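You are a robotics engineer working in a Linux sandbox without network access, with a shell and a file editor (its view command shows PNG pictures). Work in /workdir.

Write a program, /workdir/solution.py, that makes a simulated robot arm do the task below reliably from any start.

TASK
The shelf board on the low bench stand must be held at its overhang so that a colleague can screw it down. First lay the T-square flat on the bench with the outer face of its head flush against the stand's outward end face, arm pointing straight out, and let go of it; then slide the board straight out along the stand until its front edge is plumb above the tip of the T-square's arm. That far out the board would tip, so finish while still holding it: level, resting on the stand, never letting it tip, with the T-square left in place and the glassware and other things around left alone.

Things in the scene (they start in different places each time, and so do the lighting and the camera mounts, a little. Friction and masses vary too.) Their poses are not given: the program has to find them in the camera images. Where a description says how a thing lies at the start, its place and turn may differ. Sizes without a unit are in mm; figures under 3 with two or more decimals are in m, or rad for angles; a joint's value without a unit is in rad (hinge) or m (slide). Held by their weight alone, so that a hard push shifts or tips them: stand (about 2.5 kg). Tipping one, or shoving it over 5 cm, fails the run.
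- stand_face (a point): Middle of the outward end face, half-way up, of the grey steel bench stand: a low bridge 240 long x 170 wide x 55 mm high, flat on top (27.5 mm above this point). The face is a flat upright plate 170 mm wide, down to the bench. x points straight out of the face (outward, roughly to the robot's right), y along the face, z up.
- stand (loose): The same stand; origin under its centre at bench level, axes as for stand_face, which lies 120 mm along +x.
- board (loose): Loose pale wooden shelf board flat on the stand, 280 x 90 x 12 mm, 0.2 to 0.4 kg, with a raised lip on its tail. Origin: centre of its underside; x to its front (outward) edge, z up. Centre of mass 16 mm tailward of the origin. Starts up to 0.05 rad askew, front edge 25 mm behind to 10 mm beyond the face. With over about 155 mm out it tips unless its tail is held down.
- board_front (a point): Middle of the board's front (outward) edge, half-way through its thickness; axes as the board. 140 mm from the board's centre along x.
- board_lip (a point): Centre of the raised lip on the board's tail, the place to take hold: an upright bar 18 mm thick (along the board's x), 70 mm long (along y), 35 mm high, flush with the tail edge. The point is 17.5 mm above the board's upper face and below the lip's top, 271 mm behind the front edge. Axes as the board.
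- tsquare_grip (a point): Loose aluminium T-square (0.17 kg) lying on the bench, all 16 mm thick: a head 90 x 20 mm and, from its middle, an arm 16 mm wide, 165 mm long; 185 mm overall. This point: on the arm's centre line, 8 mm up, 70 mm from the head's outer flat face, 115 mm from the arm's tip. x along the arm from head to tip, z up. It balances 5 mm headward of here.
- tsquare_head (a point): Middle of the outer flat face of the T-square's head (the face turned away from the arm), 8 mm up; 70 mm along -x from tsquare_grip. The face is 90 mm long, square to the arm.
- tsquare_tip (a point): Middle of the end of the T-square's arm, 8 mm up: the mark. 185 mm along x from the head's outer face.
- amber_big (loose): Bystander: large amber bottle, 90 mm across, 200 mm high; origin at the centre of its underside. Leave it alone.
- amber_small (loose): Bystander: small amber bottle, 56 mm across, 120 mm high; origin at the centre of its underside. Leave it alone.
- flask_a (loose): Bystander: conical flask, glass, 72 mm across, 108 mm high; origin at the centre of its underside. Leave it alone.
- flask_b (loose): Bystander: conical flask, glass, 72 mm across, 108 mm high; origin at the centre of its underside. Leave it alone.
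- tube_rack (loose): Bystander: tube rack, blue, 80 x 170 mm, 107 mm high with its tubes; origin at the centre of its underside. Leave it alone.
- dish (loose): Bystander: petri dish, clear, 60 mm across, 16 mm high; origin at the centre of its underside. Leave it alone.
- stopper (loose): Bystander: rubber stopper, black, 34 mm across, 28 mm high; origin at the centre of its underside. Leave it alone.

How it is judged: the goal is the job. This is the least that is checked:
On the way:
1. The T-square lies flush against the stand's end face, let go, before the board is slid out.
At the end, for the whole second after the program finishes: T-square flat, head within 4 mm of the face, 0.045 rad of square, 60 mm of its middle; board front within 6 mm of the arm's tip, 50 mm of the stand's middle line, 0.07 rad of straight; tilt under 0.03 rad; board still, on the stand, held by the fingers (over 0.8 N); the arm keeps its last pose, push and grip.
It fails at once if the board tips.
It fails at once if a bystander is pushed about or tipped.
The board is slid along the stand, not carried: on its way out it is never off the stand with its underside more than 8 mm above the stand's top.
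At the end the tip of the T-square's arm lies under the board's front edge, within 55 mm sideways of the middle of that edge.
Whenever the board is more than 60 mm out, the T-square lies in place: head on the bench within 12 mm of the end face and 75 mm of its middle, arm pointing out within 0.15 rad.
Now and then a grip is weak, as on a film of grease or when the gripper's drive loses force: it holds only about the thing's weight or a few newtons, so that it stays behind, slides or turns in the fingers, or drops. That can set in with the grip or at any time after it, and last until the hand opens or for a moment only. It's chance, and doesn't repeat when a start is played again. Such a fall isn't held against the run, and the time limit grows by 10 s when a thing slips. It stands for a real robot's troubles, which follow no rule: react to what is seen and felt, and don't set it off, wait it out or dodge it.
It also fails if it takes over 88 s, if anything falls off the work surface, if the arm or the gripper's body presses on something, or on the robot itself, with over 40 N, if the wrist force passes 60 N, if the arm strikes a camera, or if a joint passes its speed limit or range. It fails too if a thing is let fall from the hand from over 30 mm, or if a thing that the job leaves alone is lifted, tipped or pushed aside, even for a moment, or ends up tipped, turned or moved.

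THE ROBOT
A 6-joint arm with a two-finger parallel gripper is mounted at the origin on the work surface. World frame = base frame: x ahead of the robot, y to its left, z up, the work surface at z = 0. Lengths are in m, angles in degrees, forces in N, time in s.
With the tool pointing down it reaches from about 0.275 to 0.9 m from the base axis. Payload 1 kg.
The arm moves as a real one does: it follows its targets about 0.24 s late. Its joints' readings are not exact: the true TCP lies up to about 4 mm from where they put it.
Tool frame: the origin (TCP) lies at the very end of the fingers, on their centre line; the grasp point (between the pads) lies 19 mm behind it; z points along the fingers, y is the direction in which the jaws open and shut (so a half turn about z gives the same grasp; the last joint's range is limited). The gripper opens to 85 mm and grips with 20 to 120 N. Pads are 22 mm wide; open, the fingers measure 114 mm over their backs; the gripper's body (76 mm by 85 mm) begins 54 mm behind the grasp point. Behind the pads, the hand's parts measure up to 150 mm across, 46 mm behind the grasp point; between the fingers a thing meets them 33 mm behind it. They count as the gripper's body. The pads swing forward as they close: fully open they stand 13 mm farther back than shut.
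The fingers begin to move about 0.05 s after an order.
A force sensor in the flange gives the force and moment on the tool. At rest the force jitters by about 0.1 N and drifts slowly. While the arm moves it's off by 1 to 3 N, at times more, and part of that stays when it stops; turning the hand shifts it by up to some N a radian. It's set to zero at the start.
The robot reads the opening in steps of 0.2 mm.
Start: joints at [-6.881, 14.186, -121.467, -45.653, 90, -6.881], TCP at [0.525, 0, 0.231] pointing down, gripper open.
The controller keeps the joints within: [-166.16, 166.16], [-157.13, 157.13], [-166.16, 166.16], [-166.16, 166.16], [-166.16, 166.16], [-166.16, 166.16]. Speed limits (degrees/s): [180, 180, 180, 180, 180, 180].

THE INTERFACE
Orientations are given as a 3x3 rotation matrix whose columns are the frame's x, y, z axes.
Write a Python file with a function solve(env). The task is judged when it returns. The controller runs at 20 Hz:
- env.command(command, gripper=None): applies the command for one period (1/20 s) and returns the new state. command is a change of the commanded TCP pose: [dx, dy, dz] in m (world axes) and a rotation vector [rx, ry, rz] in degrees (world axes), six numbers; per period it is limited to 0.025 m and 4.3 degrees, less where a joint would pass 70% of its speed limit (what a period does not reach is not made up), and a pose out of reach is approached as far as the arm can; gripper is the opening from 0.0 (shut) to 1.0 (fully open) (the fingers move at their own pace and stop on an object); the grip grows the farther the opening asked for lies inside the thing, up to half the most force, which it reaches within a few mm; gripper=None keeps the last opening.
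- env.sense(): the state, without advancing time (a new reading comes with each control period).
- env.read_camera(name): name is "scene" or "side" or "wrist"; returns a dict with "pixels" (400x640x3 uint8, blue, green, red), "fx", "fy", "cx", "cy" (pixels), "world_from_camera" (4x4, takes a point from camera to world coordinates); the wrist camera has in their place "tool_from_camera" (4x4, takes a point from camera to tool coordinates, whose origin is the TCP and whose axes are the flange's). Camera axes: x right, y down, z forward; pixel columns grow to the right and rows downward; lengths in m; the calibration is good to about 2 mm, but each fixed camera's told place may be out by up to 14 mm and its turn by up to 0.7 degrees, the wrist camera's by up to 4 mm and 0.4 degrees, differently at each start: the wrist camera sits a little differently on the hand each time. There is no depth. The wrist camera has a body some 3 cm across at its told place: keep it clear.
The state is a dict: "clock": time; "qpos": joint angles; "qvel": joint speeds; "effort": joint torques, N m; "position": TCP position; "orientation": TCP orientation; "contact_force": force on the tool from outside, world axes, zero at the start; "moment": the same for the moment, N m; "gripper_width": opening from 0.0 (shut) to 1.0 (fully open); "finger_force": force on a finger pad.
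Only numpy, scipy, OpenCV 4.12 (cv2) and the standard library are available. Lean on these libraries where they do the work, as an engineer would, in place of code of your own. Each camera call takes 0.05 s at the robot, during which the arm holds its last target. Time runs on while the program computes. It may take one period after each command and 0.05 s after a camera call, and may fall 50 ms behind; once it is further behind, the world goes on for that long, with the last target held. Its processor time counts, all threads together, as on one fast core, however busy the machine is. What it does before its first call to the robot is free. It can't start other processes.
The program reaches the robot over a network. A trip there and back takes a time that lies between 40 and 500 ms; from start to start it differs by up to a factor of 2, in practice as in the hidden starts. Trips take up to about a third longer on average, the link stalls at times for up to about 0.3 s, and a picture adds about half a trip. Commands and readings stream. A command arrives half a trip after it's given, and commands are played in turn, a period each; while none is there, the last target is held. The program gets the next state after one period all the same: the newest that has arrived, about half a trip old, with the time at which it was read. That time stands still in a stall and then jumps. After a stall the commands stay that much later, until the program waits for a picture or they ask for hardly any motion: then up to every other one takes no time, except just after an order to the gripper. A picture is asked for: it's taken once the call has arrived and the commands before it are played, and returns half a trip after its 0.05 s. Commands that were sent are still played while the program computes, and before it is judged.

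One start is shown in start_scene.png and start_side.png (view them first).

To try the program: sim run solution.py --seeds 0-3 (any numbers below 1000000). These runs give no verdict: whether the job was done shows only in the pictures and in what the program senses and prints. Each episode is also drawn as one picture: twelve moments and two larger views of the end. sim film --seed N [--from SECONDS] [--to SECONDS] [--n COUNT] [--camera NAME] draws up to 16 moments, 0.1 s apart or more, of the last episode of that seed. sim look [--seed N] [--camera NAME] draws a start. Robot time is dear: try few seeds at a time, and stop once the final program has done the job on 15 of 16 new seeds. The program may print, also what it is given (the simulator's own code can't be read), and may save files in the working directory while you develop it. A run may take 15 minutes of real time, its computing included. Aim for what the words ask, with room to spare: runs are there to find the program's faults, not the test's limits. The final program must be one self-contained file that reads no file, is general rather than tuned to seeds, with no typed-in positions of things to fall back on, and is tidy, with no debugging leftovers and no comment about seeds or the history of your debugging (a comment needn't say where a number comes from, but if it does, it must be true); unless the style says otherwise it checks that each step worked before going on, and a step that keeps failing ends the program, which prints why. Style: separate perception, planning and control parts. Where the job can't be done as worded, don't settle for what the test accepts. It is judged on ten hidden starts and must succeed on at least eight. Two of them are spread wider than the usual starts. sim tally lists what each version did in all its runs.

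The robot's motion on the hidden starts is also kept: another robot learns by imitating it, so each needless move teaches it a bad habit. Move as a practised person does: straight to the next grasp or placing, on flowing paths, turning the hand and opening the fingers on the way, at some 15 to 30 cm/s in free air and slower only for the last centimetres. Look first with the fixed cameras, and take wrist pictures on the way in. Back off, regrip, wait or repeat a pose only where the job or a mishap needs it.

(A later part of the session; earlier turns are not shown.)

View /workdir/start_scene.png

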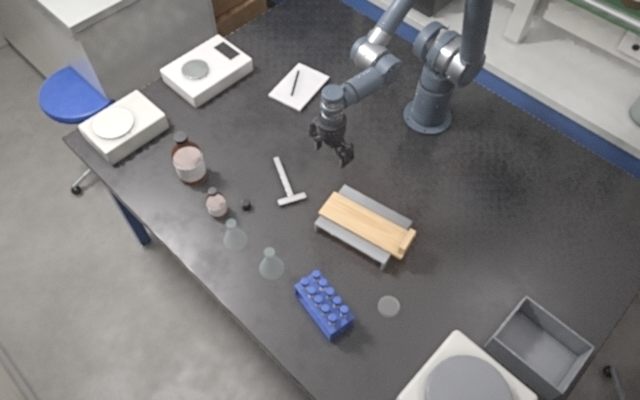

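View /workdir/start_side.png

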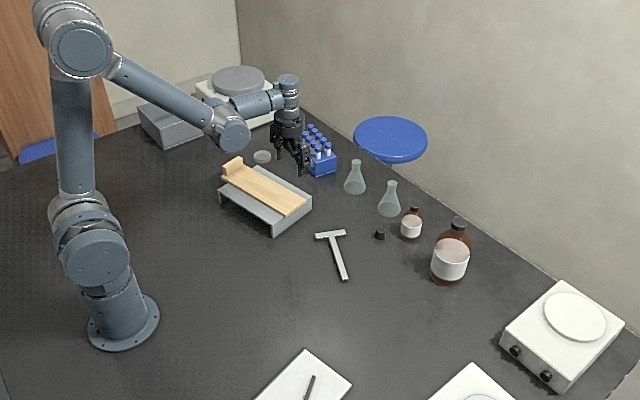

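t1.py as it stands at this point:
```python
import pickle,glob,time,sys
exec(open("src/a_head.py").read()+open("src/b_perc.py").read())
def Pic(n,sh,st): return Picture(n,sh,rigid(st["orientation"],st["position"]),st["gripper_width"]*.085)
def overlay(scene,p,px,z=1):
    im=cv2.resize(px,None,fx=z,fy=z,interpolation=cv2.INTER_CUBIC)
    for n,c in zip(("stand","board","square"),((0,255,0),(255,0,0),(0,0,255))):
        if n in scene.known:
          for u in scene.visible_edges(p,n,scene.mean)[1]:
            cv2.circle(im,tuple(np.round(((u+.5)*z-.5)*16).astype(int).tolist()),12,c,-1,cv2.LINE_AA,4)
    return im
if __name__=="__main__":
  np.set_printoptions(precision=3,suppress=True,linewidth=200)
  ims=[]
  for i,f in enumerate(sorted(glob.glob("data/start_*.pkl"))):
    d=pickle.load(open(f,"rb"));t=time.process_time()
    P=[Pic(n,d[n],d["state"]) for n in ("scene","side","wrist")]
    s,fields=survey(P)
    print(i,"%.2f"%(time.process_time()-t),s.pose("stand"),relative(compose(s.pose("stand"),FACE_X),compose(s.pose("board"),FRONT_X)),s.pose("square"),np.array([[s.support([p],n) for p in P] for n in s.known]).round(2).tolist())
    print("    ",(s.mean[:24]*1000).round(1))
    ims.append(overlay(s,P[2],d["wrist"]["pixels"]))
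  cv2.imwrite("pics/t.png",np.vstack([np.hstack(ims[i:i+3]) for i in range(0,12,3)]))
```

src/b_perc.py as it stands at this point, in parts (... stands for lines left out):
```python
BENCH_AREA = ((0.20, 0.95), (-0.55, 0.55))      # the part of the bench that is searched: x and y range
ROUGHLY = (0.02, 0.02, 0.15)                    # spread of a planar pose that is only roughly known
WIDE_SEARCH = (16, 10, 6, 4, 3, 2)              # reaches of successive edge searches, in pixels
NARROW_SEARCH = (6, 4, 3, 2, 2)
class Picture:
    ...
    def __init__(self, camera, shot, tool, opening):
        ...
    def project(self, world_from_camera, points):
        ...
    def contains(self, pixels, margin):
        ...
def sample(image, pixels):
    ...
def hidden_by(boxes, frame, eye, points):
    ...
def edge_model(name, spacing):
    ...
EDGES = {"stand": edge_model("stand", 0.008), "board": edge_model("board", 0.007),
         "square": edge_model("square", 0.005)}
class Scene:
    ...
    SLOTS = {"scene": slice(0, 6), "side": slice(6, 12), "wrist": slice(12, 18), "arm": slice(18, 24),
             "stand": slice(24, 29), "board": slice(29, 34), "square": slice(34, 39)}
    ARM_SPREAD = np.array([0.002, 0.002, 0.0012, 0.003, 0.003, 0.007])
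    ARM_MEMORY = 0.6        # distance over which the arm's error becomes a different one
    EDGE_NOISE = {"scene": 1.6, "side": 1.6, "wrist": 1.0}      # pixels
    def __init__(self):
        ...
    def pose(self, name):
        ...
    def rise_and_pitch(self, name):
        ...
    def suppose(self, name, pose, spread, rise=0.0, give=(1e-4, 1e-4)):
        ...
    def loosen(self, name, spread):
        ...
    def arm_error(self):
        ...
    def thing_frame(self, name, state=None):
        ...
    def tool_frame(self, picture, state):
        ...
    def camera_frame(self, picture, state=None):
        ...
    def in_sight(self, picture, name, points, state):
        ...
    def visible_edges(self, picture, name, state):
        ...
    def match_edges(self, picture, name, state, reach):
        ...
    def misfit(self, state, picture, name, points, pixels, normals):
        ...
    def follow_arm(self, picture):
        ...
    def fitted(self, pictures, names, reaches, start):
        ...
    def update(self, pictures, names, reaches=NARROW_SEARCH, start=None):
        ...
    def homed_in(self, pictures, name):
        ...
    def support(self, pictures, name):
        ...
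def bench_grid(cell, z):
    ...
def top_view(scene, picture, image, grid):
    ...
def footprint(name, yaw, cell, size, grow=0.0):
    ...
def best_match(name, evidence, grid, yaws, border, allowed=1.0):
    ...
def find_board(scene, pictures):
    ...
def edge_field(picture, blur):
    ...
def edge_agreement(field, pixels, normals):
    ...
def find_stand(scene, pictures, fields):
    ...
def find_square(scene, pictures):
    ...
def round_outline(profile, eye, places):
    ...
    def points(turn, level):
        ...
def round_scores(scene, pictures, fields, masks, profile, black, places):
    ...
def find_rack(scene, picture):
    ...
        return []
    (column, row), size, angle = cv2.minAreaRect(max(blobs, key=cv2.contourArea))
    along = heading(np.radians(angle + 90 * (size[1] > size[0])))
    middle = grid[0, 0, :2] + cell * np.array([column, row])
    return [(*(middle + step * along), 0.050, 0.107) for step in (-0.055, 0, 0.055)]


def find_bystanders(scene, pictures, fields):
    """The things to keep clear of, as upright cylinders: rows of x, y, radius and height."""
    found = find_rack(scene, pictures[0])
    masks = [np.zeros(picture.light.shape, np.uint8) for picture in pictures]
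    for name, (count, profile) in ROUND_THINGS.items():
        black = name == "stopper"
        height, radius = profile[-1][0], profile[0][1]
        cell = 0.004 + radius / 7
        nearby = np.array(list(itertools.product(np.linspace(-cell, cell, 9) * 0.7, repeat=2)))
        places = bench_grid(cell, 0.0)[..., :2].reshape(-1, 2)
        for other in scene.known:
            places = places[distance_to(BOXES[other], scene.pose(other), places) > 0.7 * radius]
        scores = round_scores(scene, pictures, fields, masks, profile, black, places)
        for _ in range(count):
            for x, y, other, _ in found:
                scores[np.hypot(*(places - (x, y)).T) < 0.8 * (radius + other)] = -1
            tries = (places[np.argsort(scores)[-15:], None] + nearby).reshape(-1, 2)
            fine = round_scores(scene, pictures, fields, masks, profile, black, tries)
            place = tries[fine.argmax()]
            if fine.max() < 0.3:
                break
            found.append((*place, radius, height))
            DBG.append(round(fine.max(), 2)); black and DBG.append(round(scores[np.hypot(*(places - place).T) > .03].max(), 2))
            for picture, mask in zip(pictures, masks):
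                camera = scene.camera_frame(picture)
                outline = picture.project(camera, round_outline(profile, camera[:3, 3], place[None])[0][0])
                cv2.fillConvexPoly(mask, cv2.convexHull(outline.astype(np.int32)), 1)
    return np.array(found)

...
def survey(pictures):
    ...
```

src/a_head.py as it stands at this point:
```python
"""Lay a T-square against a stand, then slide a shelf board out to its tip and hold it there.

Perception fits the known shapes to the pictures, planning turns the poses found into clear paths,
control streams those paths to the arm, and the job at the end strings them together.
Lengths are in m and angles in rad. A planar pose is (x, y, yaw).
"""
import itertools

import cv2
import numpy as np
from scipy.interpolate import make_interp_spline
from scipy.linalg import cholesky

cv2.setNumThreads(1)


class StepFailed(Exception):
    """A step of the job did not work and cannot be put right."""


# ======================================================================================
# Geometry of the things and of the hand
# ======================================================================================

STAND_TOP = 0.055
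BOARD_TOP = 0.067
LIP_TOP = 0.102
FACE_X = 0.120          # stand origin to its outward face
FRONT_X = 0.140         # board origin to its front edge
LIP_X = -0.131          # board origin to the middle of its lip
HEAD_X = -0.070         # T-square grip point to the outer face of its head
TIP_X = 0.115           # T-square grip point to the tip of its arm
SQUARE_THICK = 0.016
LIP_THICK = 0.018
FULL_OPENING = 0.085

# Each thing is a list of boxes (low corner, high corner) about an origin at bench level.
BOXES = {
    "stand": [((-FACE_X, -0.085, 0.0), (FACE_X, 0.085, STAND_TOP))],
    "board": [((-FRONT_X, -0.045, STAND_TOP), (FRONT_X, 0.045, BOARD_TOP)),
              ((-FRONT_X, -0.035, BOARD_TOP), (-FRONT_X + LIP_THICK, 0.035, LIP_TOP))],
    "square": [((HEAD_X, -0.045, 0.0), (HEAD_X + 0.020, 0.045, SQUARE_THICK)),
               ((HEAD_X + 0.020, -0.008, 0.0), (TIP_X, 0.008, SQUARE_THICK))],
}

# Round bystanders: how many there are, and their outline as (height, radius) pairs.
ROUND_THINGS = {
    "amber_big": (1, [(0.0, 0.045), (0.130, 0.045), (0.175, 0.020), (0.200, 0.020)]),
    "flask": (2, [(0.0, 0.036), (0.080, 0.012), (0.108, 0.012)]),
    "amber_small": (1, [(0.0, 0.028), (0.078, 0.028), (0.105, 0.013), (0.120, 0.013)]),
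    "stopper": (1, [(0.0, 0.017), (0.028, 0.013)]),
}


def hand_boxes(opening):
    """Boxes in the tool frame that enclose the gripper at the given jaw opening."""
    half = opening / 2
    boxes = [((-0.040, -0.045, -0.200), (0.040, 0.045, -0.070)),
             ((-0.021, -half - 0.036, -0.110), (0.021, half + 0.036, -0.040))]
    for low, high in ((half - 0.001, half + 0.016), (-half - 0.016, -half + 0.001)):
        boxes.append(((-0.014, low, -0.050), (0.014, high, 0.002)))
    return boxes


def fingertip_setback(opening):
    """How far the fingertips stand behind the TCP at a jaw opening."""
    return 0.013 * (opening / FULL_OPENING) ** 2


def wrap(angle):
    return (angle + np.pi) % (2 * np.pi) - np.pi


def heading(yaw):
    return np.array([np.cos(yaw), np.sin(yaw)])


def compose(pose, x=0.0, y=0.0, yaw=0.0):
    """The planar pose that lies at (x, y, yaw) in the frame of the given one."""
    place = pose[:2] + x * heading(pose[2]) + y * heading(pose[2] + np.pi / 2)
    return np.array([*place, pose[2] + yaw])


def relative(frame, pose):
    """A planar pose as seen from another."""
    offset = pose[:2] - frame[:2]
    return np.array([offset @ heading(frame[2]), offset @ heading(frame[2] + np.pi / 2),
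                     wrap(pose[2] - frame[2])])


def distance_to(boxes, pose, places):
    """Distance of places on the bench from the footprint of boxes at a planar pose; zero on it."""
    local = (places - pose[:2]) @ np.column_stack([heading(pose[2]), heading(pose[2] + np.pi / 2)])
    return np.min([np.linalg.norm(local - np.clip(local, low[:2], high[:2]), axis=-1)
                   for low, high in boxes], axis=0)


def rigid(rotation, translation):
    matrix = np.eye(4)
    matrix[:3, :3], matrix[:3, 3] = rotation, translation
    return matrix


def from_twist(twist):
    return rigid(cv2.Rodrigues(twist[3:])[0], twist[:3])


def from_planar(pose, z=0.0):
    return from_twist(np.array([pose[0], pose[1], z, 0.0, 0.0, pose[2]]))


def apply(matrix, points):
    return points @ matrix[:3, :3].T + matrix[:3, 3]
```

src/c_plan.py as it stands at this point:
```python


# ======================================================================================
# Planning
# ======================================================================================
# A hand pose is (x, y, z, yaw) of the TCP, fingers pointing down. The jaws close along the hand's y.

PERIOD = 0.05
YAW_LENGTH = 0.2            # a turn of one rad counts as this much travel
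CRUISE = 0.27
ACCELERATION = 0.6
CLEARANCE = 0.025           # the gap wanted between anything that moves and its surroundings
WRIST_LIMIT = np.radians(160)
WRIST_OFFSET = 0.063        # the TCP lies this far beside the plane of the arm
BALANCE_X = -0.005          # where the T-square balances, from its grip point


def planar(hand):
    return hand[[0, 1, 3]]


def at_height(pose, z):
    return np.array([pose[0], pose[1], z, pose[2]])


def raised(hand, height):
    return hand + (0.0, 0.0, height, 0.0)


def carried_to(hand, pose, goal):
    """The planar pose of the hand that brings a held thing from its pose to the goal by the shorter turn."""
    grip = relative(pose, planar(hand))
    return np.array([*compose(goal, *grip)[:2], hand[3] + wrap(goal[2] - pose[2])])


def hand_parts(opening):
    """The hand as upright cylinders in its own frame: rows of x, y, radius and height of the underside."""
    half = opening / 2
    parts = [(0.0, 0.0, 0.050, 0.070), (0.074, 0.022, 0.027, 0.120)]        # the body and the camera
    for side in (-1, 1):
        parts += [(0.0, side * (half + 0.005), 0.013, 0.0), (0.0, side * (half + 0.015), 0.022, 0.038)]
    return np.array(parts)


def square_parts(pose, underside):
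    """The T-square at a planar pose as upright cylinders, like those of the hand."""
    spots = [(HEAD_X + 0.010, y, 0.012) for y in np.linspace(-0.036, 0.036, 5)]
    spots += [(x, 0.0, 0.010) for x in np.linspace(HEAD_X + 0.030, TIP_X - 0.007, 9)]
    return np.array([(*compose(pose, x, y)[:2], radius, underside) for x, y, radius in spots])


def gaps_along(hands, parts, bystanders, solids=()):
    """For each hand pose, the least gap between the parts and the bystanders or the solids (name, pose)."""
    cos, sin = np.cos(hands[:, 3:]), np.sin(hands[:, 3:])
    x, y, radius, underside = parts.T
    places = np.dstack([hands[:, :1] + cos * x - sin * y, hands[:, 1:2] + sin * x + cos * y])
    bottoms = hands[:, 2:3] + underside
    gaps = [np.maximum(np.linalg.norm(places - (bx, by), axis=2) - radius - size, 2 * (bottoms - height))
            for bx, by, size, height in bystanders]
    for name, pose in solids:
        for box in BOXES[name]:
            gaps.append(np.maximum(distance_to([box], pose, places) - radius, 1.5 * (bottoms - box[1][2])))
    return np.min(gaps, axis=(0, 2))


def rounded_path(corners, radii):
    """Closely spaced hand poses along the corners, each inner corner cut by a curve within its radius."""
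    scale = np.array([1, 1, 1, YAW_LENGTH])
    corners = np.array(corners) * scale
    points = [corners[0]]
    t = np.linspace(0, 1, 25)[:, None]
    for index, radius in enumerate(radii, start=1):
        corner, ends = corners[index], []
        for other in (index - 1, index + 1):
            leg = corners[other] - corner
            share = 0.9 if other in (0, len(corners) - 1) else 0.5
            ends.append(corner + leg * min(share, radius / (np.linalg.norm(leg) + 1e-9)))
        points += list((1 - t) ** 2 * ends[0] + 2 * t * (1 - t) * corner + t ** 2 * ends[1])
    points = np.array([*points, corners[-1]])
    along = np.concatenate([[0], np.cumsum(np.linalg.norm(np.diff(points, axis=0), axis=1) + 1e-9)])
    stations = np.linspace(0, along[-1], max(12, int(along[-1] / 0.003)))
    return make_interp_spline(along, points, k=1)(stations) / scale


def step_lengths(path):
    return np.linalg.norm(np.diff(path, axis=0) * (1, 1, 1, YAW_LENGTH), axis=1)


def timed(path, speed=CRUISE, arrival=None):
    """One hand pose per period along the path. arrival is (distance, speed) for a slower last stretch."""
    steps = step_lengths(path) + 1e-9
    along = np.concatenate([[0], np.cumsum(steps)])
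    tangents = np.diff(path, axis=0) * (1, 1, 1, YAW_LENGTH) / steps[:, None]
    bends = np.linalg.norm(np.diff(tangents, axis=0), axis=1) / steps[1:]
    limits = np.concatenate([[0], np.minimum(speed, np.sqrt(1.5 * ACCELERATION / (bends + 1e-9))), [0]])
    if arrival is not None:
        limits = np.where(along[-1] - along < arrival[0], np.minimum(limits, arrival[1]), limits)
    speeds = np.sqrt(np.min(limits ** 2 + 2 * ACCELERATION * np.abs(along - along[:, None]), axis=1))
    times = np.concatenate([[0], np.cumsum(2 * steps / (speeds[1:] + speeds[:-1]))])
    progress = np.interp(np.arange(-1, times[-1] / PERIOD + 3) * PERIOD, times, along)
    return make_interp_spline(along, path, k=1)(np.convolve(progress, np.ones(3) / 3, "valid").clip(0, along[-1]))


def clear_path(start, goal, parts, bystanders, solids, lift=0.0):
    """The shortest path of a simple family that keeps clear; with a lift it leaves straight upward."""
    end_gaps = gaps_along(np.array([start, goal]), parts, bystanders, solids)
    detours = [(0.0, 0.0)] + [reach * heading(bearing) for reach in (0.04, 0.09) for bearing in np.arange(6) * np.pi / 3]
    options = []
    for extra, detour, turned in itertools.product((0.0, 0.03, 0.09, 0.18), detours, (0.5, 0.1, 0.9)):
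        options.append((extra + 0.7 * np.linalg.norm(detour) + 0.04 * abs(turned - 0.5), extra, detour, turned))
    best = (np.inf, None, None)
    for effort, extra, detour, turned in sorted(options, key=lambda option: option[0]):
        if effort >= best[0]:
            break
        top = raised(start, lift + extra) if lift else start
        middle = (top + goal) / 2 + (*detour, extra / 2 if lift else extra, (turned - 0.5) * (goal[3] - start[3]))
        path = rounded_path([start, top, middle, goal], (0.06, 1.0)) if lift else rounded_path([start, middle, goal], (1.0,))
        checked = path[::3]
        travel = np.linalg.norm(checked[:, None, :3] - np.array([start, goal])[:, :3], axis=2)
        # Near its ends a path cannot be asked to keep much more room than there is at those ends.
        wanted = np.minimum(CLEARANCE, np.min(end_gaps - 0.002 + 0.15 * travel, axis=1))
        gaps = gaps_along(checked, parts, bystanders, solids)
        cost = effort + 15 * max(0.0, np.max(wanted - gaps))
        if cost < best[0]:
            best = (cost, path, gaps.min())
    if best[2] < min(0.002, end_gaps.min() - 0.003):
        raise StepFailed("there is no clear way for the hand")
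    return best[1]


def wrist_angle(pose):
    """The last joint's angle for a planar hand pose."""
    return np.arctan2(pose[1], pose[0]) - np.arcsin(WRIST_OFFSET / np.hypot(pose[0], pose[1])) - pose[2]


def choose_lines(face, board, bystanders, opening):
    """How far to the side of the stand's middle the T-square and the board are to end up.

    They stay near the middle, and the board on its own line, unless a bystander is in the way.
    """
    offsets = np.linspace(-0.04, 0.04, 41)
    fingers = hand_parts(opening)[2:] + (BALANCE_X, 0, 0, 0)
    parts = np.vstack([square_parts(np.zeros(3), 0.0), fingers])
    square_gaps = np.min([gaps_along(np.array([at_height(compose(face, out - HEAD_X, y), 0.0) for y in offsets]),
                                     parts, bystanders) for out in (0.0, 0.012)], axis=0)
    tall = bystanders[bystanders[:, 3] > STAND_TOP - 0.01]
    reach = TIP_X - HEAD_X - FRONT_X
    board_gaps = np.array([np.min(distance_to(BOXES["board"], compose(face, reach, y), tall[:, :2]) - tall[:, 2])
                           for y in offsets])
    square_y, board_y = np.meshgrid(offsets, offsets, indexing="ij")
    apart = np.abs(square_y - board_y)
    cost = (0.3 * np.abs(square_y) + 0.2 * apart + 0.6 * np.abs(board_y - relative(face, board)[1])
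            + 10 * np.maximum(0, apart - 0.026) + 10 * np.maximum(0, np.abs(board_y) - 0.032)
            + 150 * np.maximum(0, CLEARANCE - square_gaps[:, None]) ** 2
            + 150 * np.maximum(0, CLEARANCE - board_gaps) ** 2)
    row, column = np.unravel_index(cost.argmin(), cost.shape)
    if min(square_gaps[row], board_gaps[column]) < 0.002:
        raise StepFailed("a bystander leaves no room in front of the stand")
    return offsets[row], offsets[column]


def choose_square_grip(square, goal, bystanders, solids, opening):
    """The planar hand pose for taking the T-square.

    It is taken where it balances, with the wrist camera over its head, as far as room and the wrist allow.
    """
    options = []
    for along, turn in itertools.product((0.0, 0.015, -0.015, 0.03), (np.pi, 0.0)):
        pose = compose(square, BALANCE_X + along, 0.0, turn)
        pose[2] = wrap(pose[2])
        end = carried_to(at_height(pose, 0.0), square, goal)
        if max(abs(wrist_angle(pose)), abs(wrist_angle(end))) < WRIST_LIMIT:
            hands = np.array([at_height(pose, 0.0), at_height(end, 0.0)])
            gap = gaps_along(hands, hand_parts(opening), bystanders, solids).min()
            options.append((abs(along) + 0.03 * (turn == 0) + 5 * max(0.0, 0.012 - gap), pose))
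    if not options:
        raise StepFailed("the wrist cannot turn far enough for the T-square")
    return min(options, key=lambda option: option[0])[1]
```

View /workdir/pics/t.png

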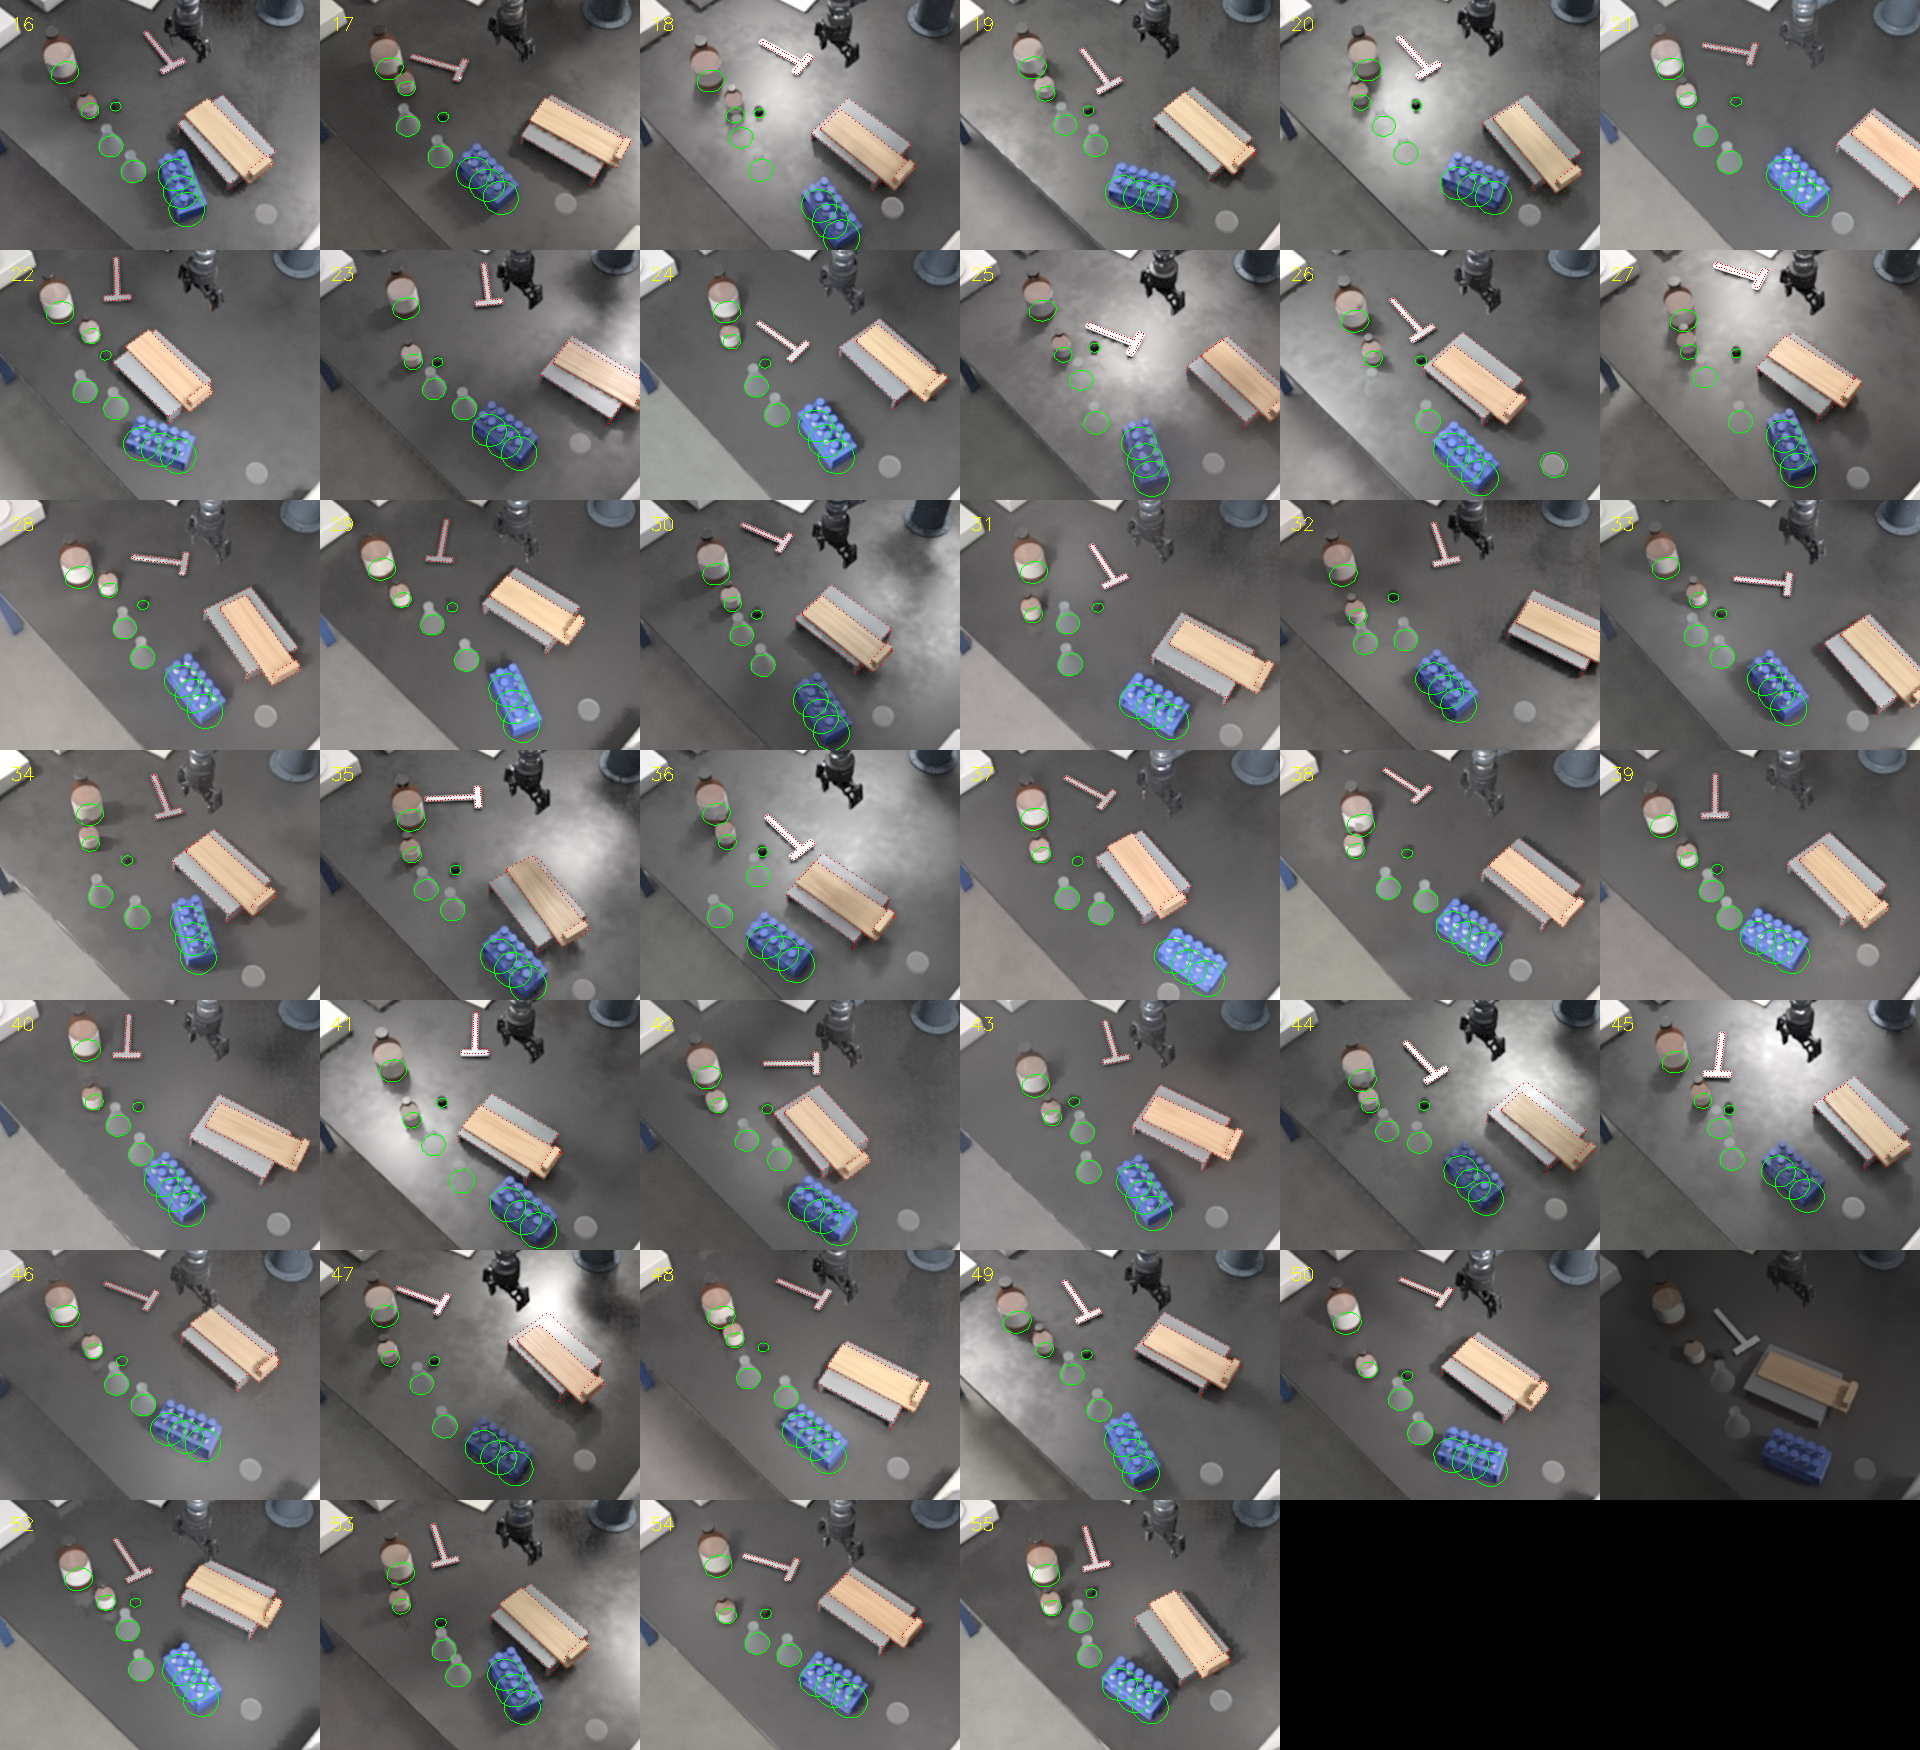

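```bash
cd /workdir; cat > ed.py <<'E'
def edit(f,*pairs):
    s=open(f).read()
    for a,b in pairs:
        assert a in s,a
        s=s.replace(a,b)
    open(f,"w").write(s)
E
python3 - <<'E'
from ed import edit
edit("src/a_head.py",('    "flask"','    "dish": (1, [(0.0, 0.030), (0.016, 0.030)]),\n    "flask"'))
s=open("src/b_perc.py").read()
a=s.index("def find_bystanders");b=s.index("DBG=[]")
s=s[:a]+'''def stacked_cylinders(place, profile):
    """Upright cylinders, wide and low to narrow and tall, that together enclose a round thing."""
    heights, radii = np.array(profile).T
    levels = np.linspace(0, heights[-1], int(heights[-1] / 0.02) + 1)
    return [(*place, np.interp(low, heights, radii), high) for low, high in zip(levels, levels[1:])] or [
        (*place, radii[0], heights[-1])]


def find_bystanders(scene, pictures, fields):
    """The things to keep clear of, as upright cylinders on the bench: rows of x, y, radius and height."""
    found = find_rack(scene, pictures[0])
    masks = [np.zeros(picture.light.shape, np.uint8) for picture in pictures]
    for name, (count, profile) in ROUND_THINGS.items():
        radius = profile[0][1]
        score_at = partial(round_scores, scene, pictures, fields, masks, profile, name == "stopper")
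        cell = 0.004 + radius / 7
        nearby = np.array(list(itertools.product(np.linspace(-cell, cell, 7) * 0.7, repeat=2)))
        places = bench_grid(cell, 0.0)[..., :2].reshape(-1, 2)
        for thing in scene.known:
            places = places[distance_to(BOXES[thing], scene.pose(thing), places) > 0.7 * radius]
        scores = score_at(places)
        for _ in range(count):
            for x, y, size, _ in found:
                scores[np.hypot(*(places - (x, y)).T) < 0.8 * (radius + size)] = -1
            tries = (places[np.argsort(scores)[-15:], None] + nearby).reshape(-1, 2)
            fine = score_at(tries)
            DBG.append(round(fine.max(), 2))
            if fine.max() < 0.22:
                print(f"No {name} is to be seen.")
                break
            place = tries[fine.argmax()]
            found += stacked_cylinders(place, profile)
            for picture, mask in zip(pictures, masks):
                camera = scene.camera_frame(picture)
                outline = picture.project(camera, round_outline(profile, camera[:3, 3], place[None])[0][0])
                cv2.fillConvexPoly(mask, cv2.convexHull(outline.astype(np.int32)), 1)
    return np.array(found).reshape(-1, 4)

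'''+s[b:]
s=s.replace('''    levels = np.linspace(0, heights[-1], int(heights[-1] / 0.02) + 1)
    return [(*place, np.interp(low, heights, radii), high) for low, high in zip(levels, levels[1:])] or [
        (*place, radii[0], heights[-1])]
''','''    levels = np.linspace(0, heights[-1], max(2, int(heights[-1] / 0.014)))
    return [(*place, np.interp(low, heights, radii), high) for low, high in itertools.pairwise(levels)]
''')
open("src/b_perc.py","w").write(s)
edit("src/a_head.py",("import itertools\n","import itertools\nfrom functools import partial\n"))
edit("src/c_plan.py",("(0.0, 0.0, 0.050, 0.070), (0.074","(0.0, 0.0, 0.043, 0.073), (0.074"),("0.012 - gap","0.010 - gap"),
("offsets = np.linspace(-0.04, 0.04, 41)","offsets = np.linspace(-0.05, 0.05, 51)"),
("tall = bystanders[bystanders[:, 3] > STAND_TOP - 0.01]","tall = bystanders[bystanders[:, 3] > STAND_TOP - 0.005]"),
("np.min(distance_to(BOXES[\"board\"], compose(face, reach, y), tall[:, :2]) - tall[:, 2])\n                           for","np.min(distance_to(BOXES[\"board\"], compose(face, reach, y), tall[:, :2]) - tall[:, 2],\n                                  initial=1.0) for"),
('''            + 10 * np.maximum(0, apart - 0.026) + 10 * np.maximum(0, np.abs(board_y) - 0.032)
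            + 150 * np.maximum(0, CLEARANCE - square_gaps[:, None]) ** 2
            + 150 * np.maximum(0, CLEARANCE - board_gaps) ** 2)
''','''            + 10 * np.maximum(0, apart - 0.030) + 3 * np.maximum(0, np.abs(square_y) - 0.040)
            + 3 * np.maximum(0, np.abs(board_y) - 0.032) + 100 * np.maximum(0, np.abs(board_y) - 0.042)
            + 150 * np.maximum(0, CLEARANCE - square_gaps[:, None]) ** 2
            + 150 * np.maximum(0, CLEARANCE - board_gaps) ** 2)
'''))
E
OMP_NUM_THREADS=1 python3 t6.py | awk '{ if ($0 ~ /FAIL|No |lines -|lines 0.0[1-9]| B /|| $1==26 || $1==18|| $1==20) print }'; python3 - <<'E'
import cv2
im=cv2.imread("/workdir/pics/t.png")
E
```

View /workdir/pics/t.png

```text
0 t 0.85 0.01 [0.97, 1.0, 1.0] [0.62, 0.59, 0.67, 0.59, 0.23, 0.98] lines -0.036 -0.006 A -0.005 gaps 166 186 23 23 35 zmax 0.040 detour [0. 0. 0.]
6 t 0.81 0.01 [1.0, 1.0, 1.0] [0.58, 0.66, 0.67, 0.61, 0.54, 0.95] lines -0.030 0.000 B 0.005 gaps 137 137 16 28 21 zmax 0.040 detour [0. 0. 0.]
9 t 0.79 0.01 [1.0, 0.94, 1.0] [0.53, 0.61, 0.64, 0.6, 0.23, 0.6] lines -0.014 -0.032 A -0.005 gaps 80 75 24 28 78 zmax 0.040 detour [0. 0. 0.]
14 t 0.79 0.03 [0.98, 0.98, 1.0] [0.54, 0.61, 0.54, 0.53, 0.49, 1.04] lines 0.040 0.010 A -0.005 gaps 84 57 18 21 36 zmax 0.070 detour [0. 0. 0.]
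18 t 0.81 0.01 [1.0, 0.98, 1.0] [0.57, 0.65, 0.37, 0.3, 0.31, 1.02] lines 0.000 0.014 A -0.005 gaps 159 161 93 94 113 zmax 0.040 detour [0. 0. 0.]
20 t 0.84 0.01 [0.9, 0.99, 1.0] [0.63, 0.53, 0.45, 0.4, 0.25, 1.09] lines 0.000 0.008 A -0.005 gaps 76 76 63 170 104 zmax 0.040 detour [-0.  0.  0.]
22 t 0.81 0.01 [1.0, 0.99, 1.0] [0.58, 0.66, 0.65, 0.6, 0.51, 0.84] lines -0.022 -0.032 A -0.005 gaps 114 105 30 31 28 zmax 0.040 detour [0. 0. 0.]
26 t 0.79 0.01 [0.95, 1.0, 1.0] [0.58, 0.69, 0.56, 0.31, 0.35, 1.13] lines -0.026 0.004 A -0.005 gaps 92 90 16 27 26 zmax 0.040 detour [-0.     0.009  0.   ]
35 t 0.83 0.01 [1.0, 1.0, 1.0] [0.61, 0.53, 0.6, 0.59, 0.23, 1.16] lines 0.000 -0.026 B 0.005 gaps 48 35 34 79 69 zmax 0.040 detour [ 0. -0.  0.]
36 t 0.80 0.01 [1.0, 1.0, 1.0] [0.55, 0.7, 0.52, 0.48, 0.45, 1.03] lines -0.040 -0.020 A -0.005 gaps 84 28 16 13 47 zmax 0.040 detour [0. 0. 0.]
No amber_small is to be seen.
41 t 0.77 0.02 [0.89, 0.97, 0.83] [0.57, 0.68, 0.47, 0.39, 0.3, 0.8] lines 0.038 0.018 A -0.005 gaps 185 192 16 12 12 zmax 0.070 detour [0. 0. 0.]
42 t 0.77 0.01 [1.0, 1.0, 1.0] [0.58, 0.67, 0.59, 0.54, 0.56, 0.84] lines 0.000 0.016 B 0.005 gaps 142 131 18 28 24 zmax 0.040 detour [0. 0. 0.]
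51 t 0.81 0.01 [0.97, 1.0, 1.0] [0.59, 0.6, 0.62, 0.6, 0.49, 0.76] lines -0.044 -0.042 A -0.005 gaps 65 28 16 13 30 zmax 0.040 detour [0. 0. 0.]
```

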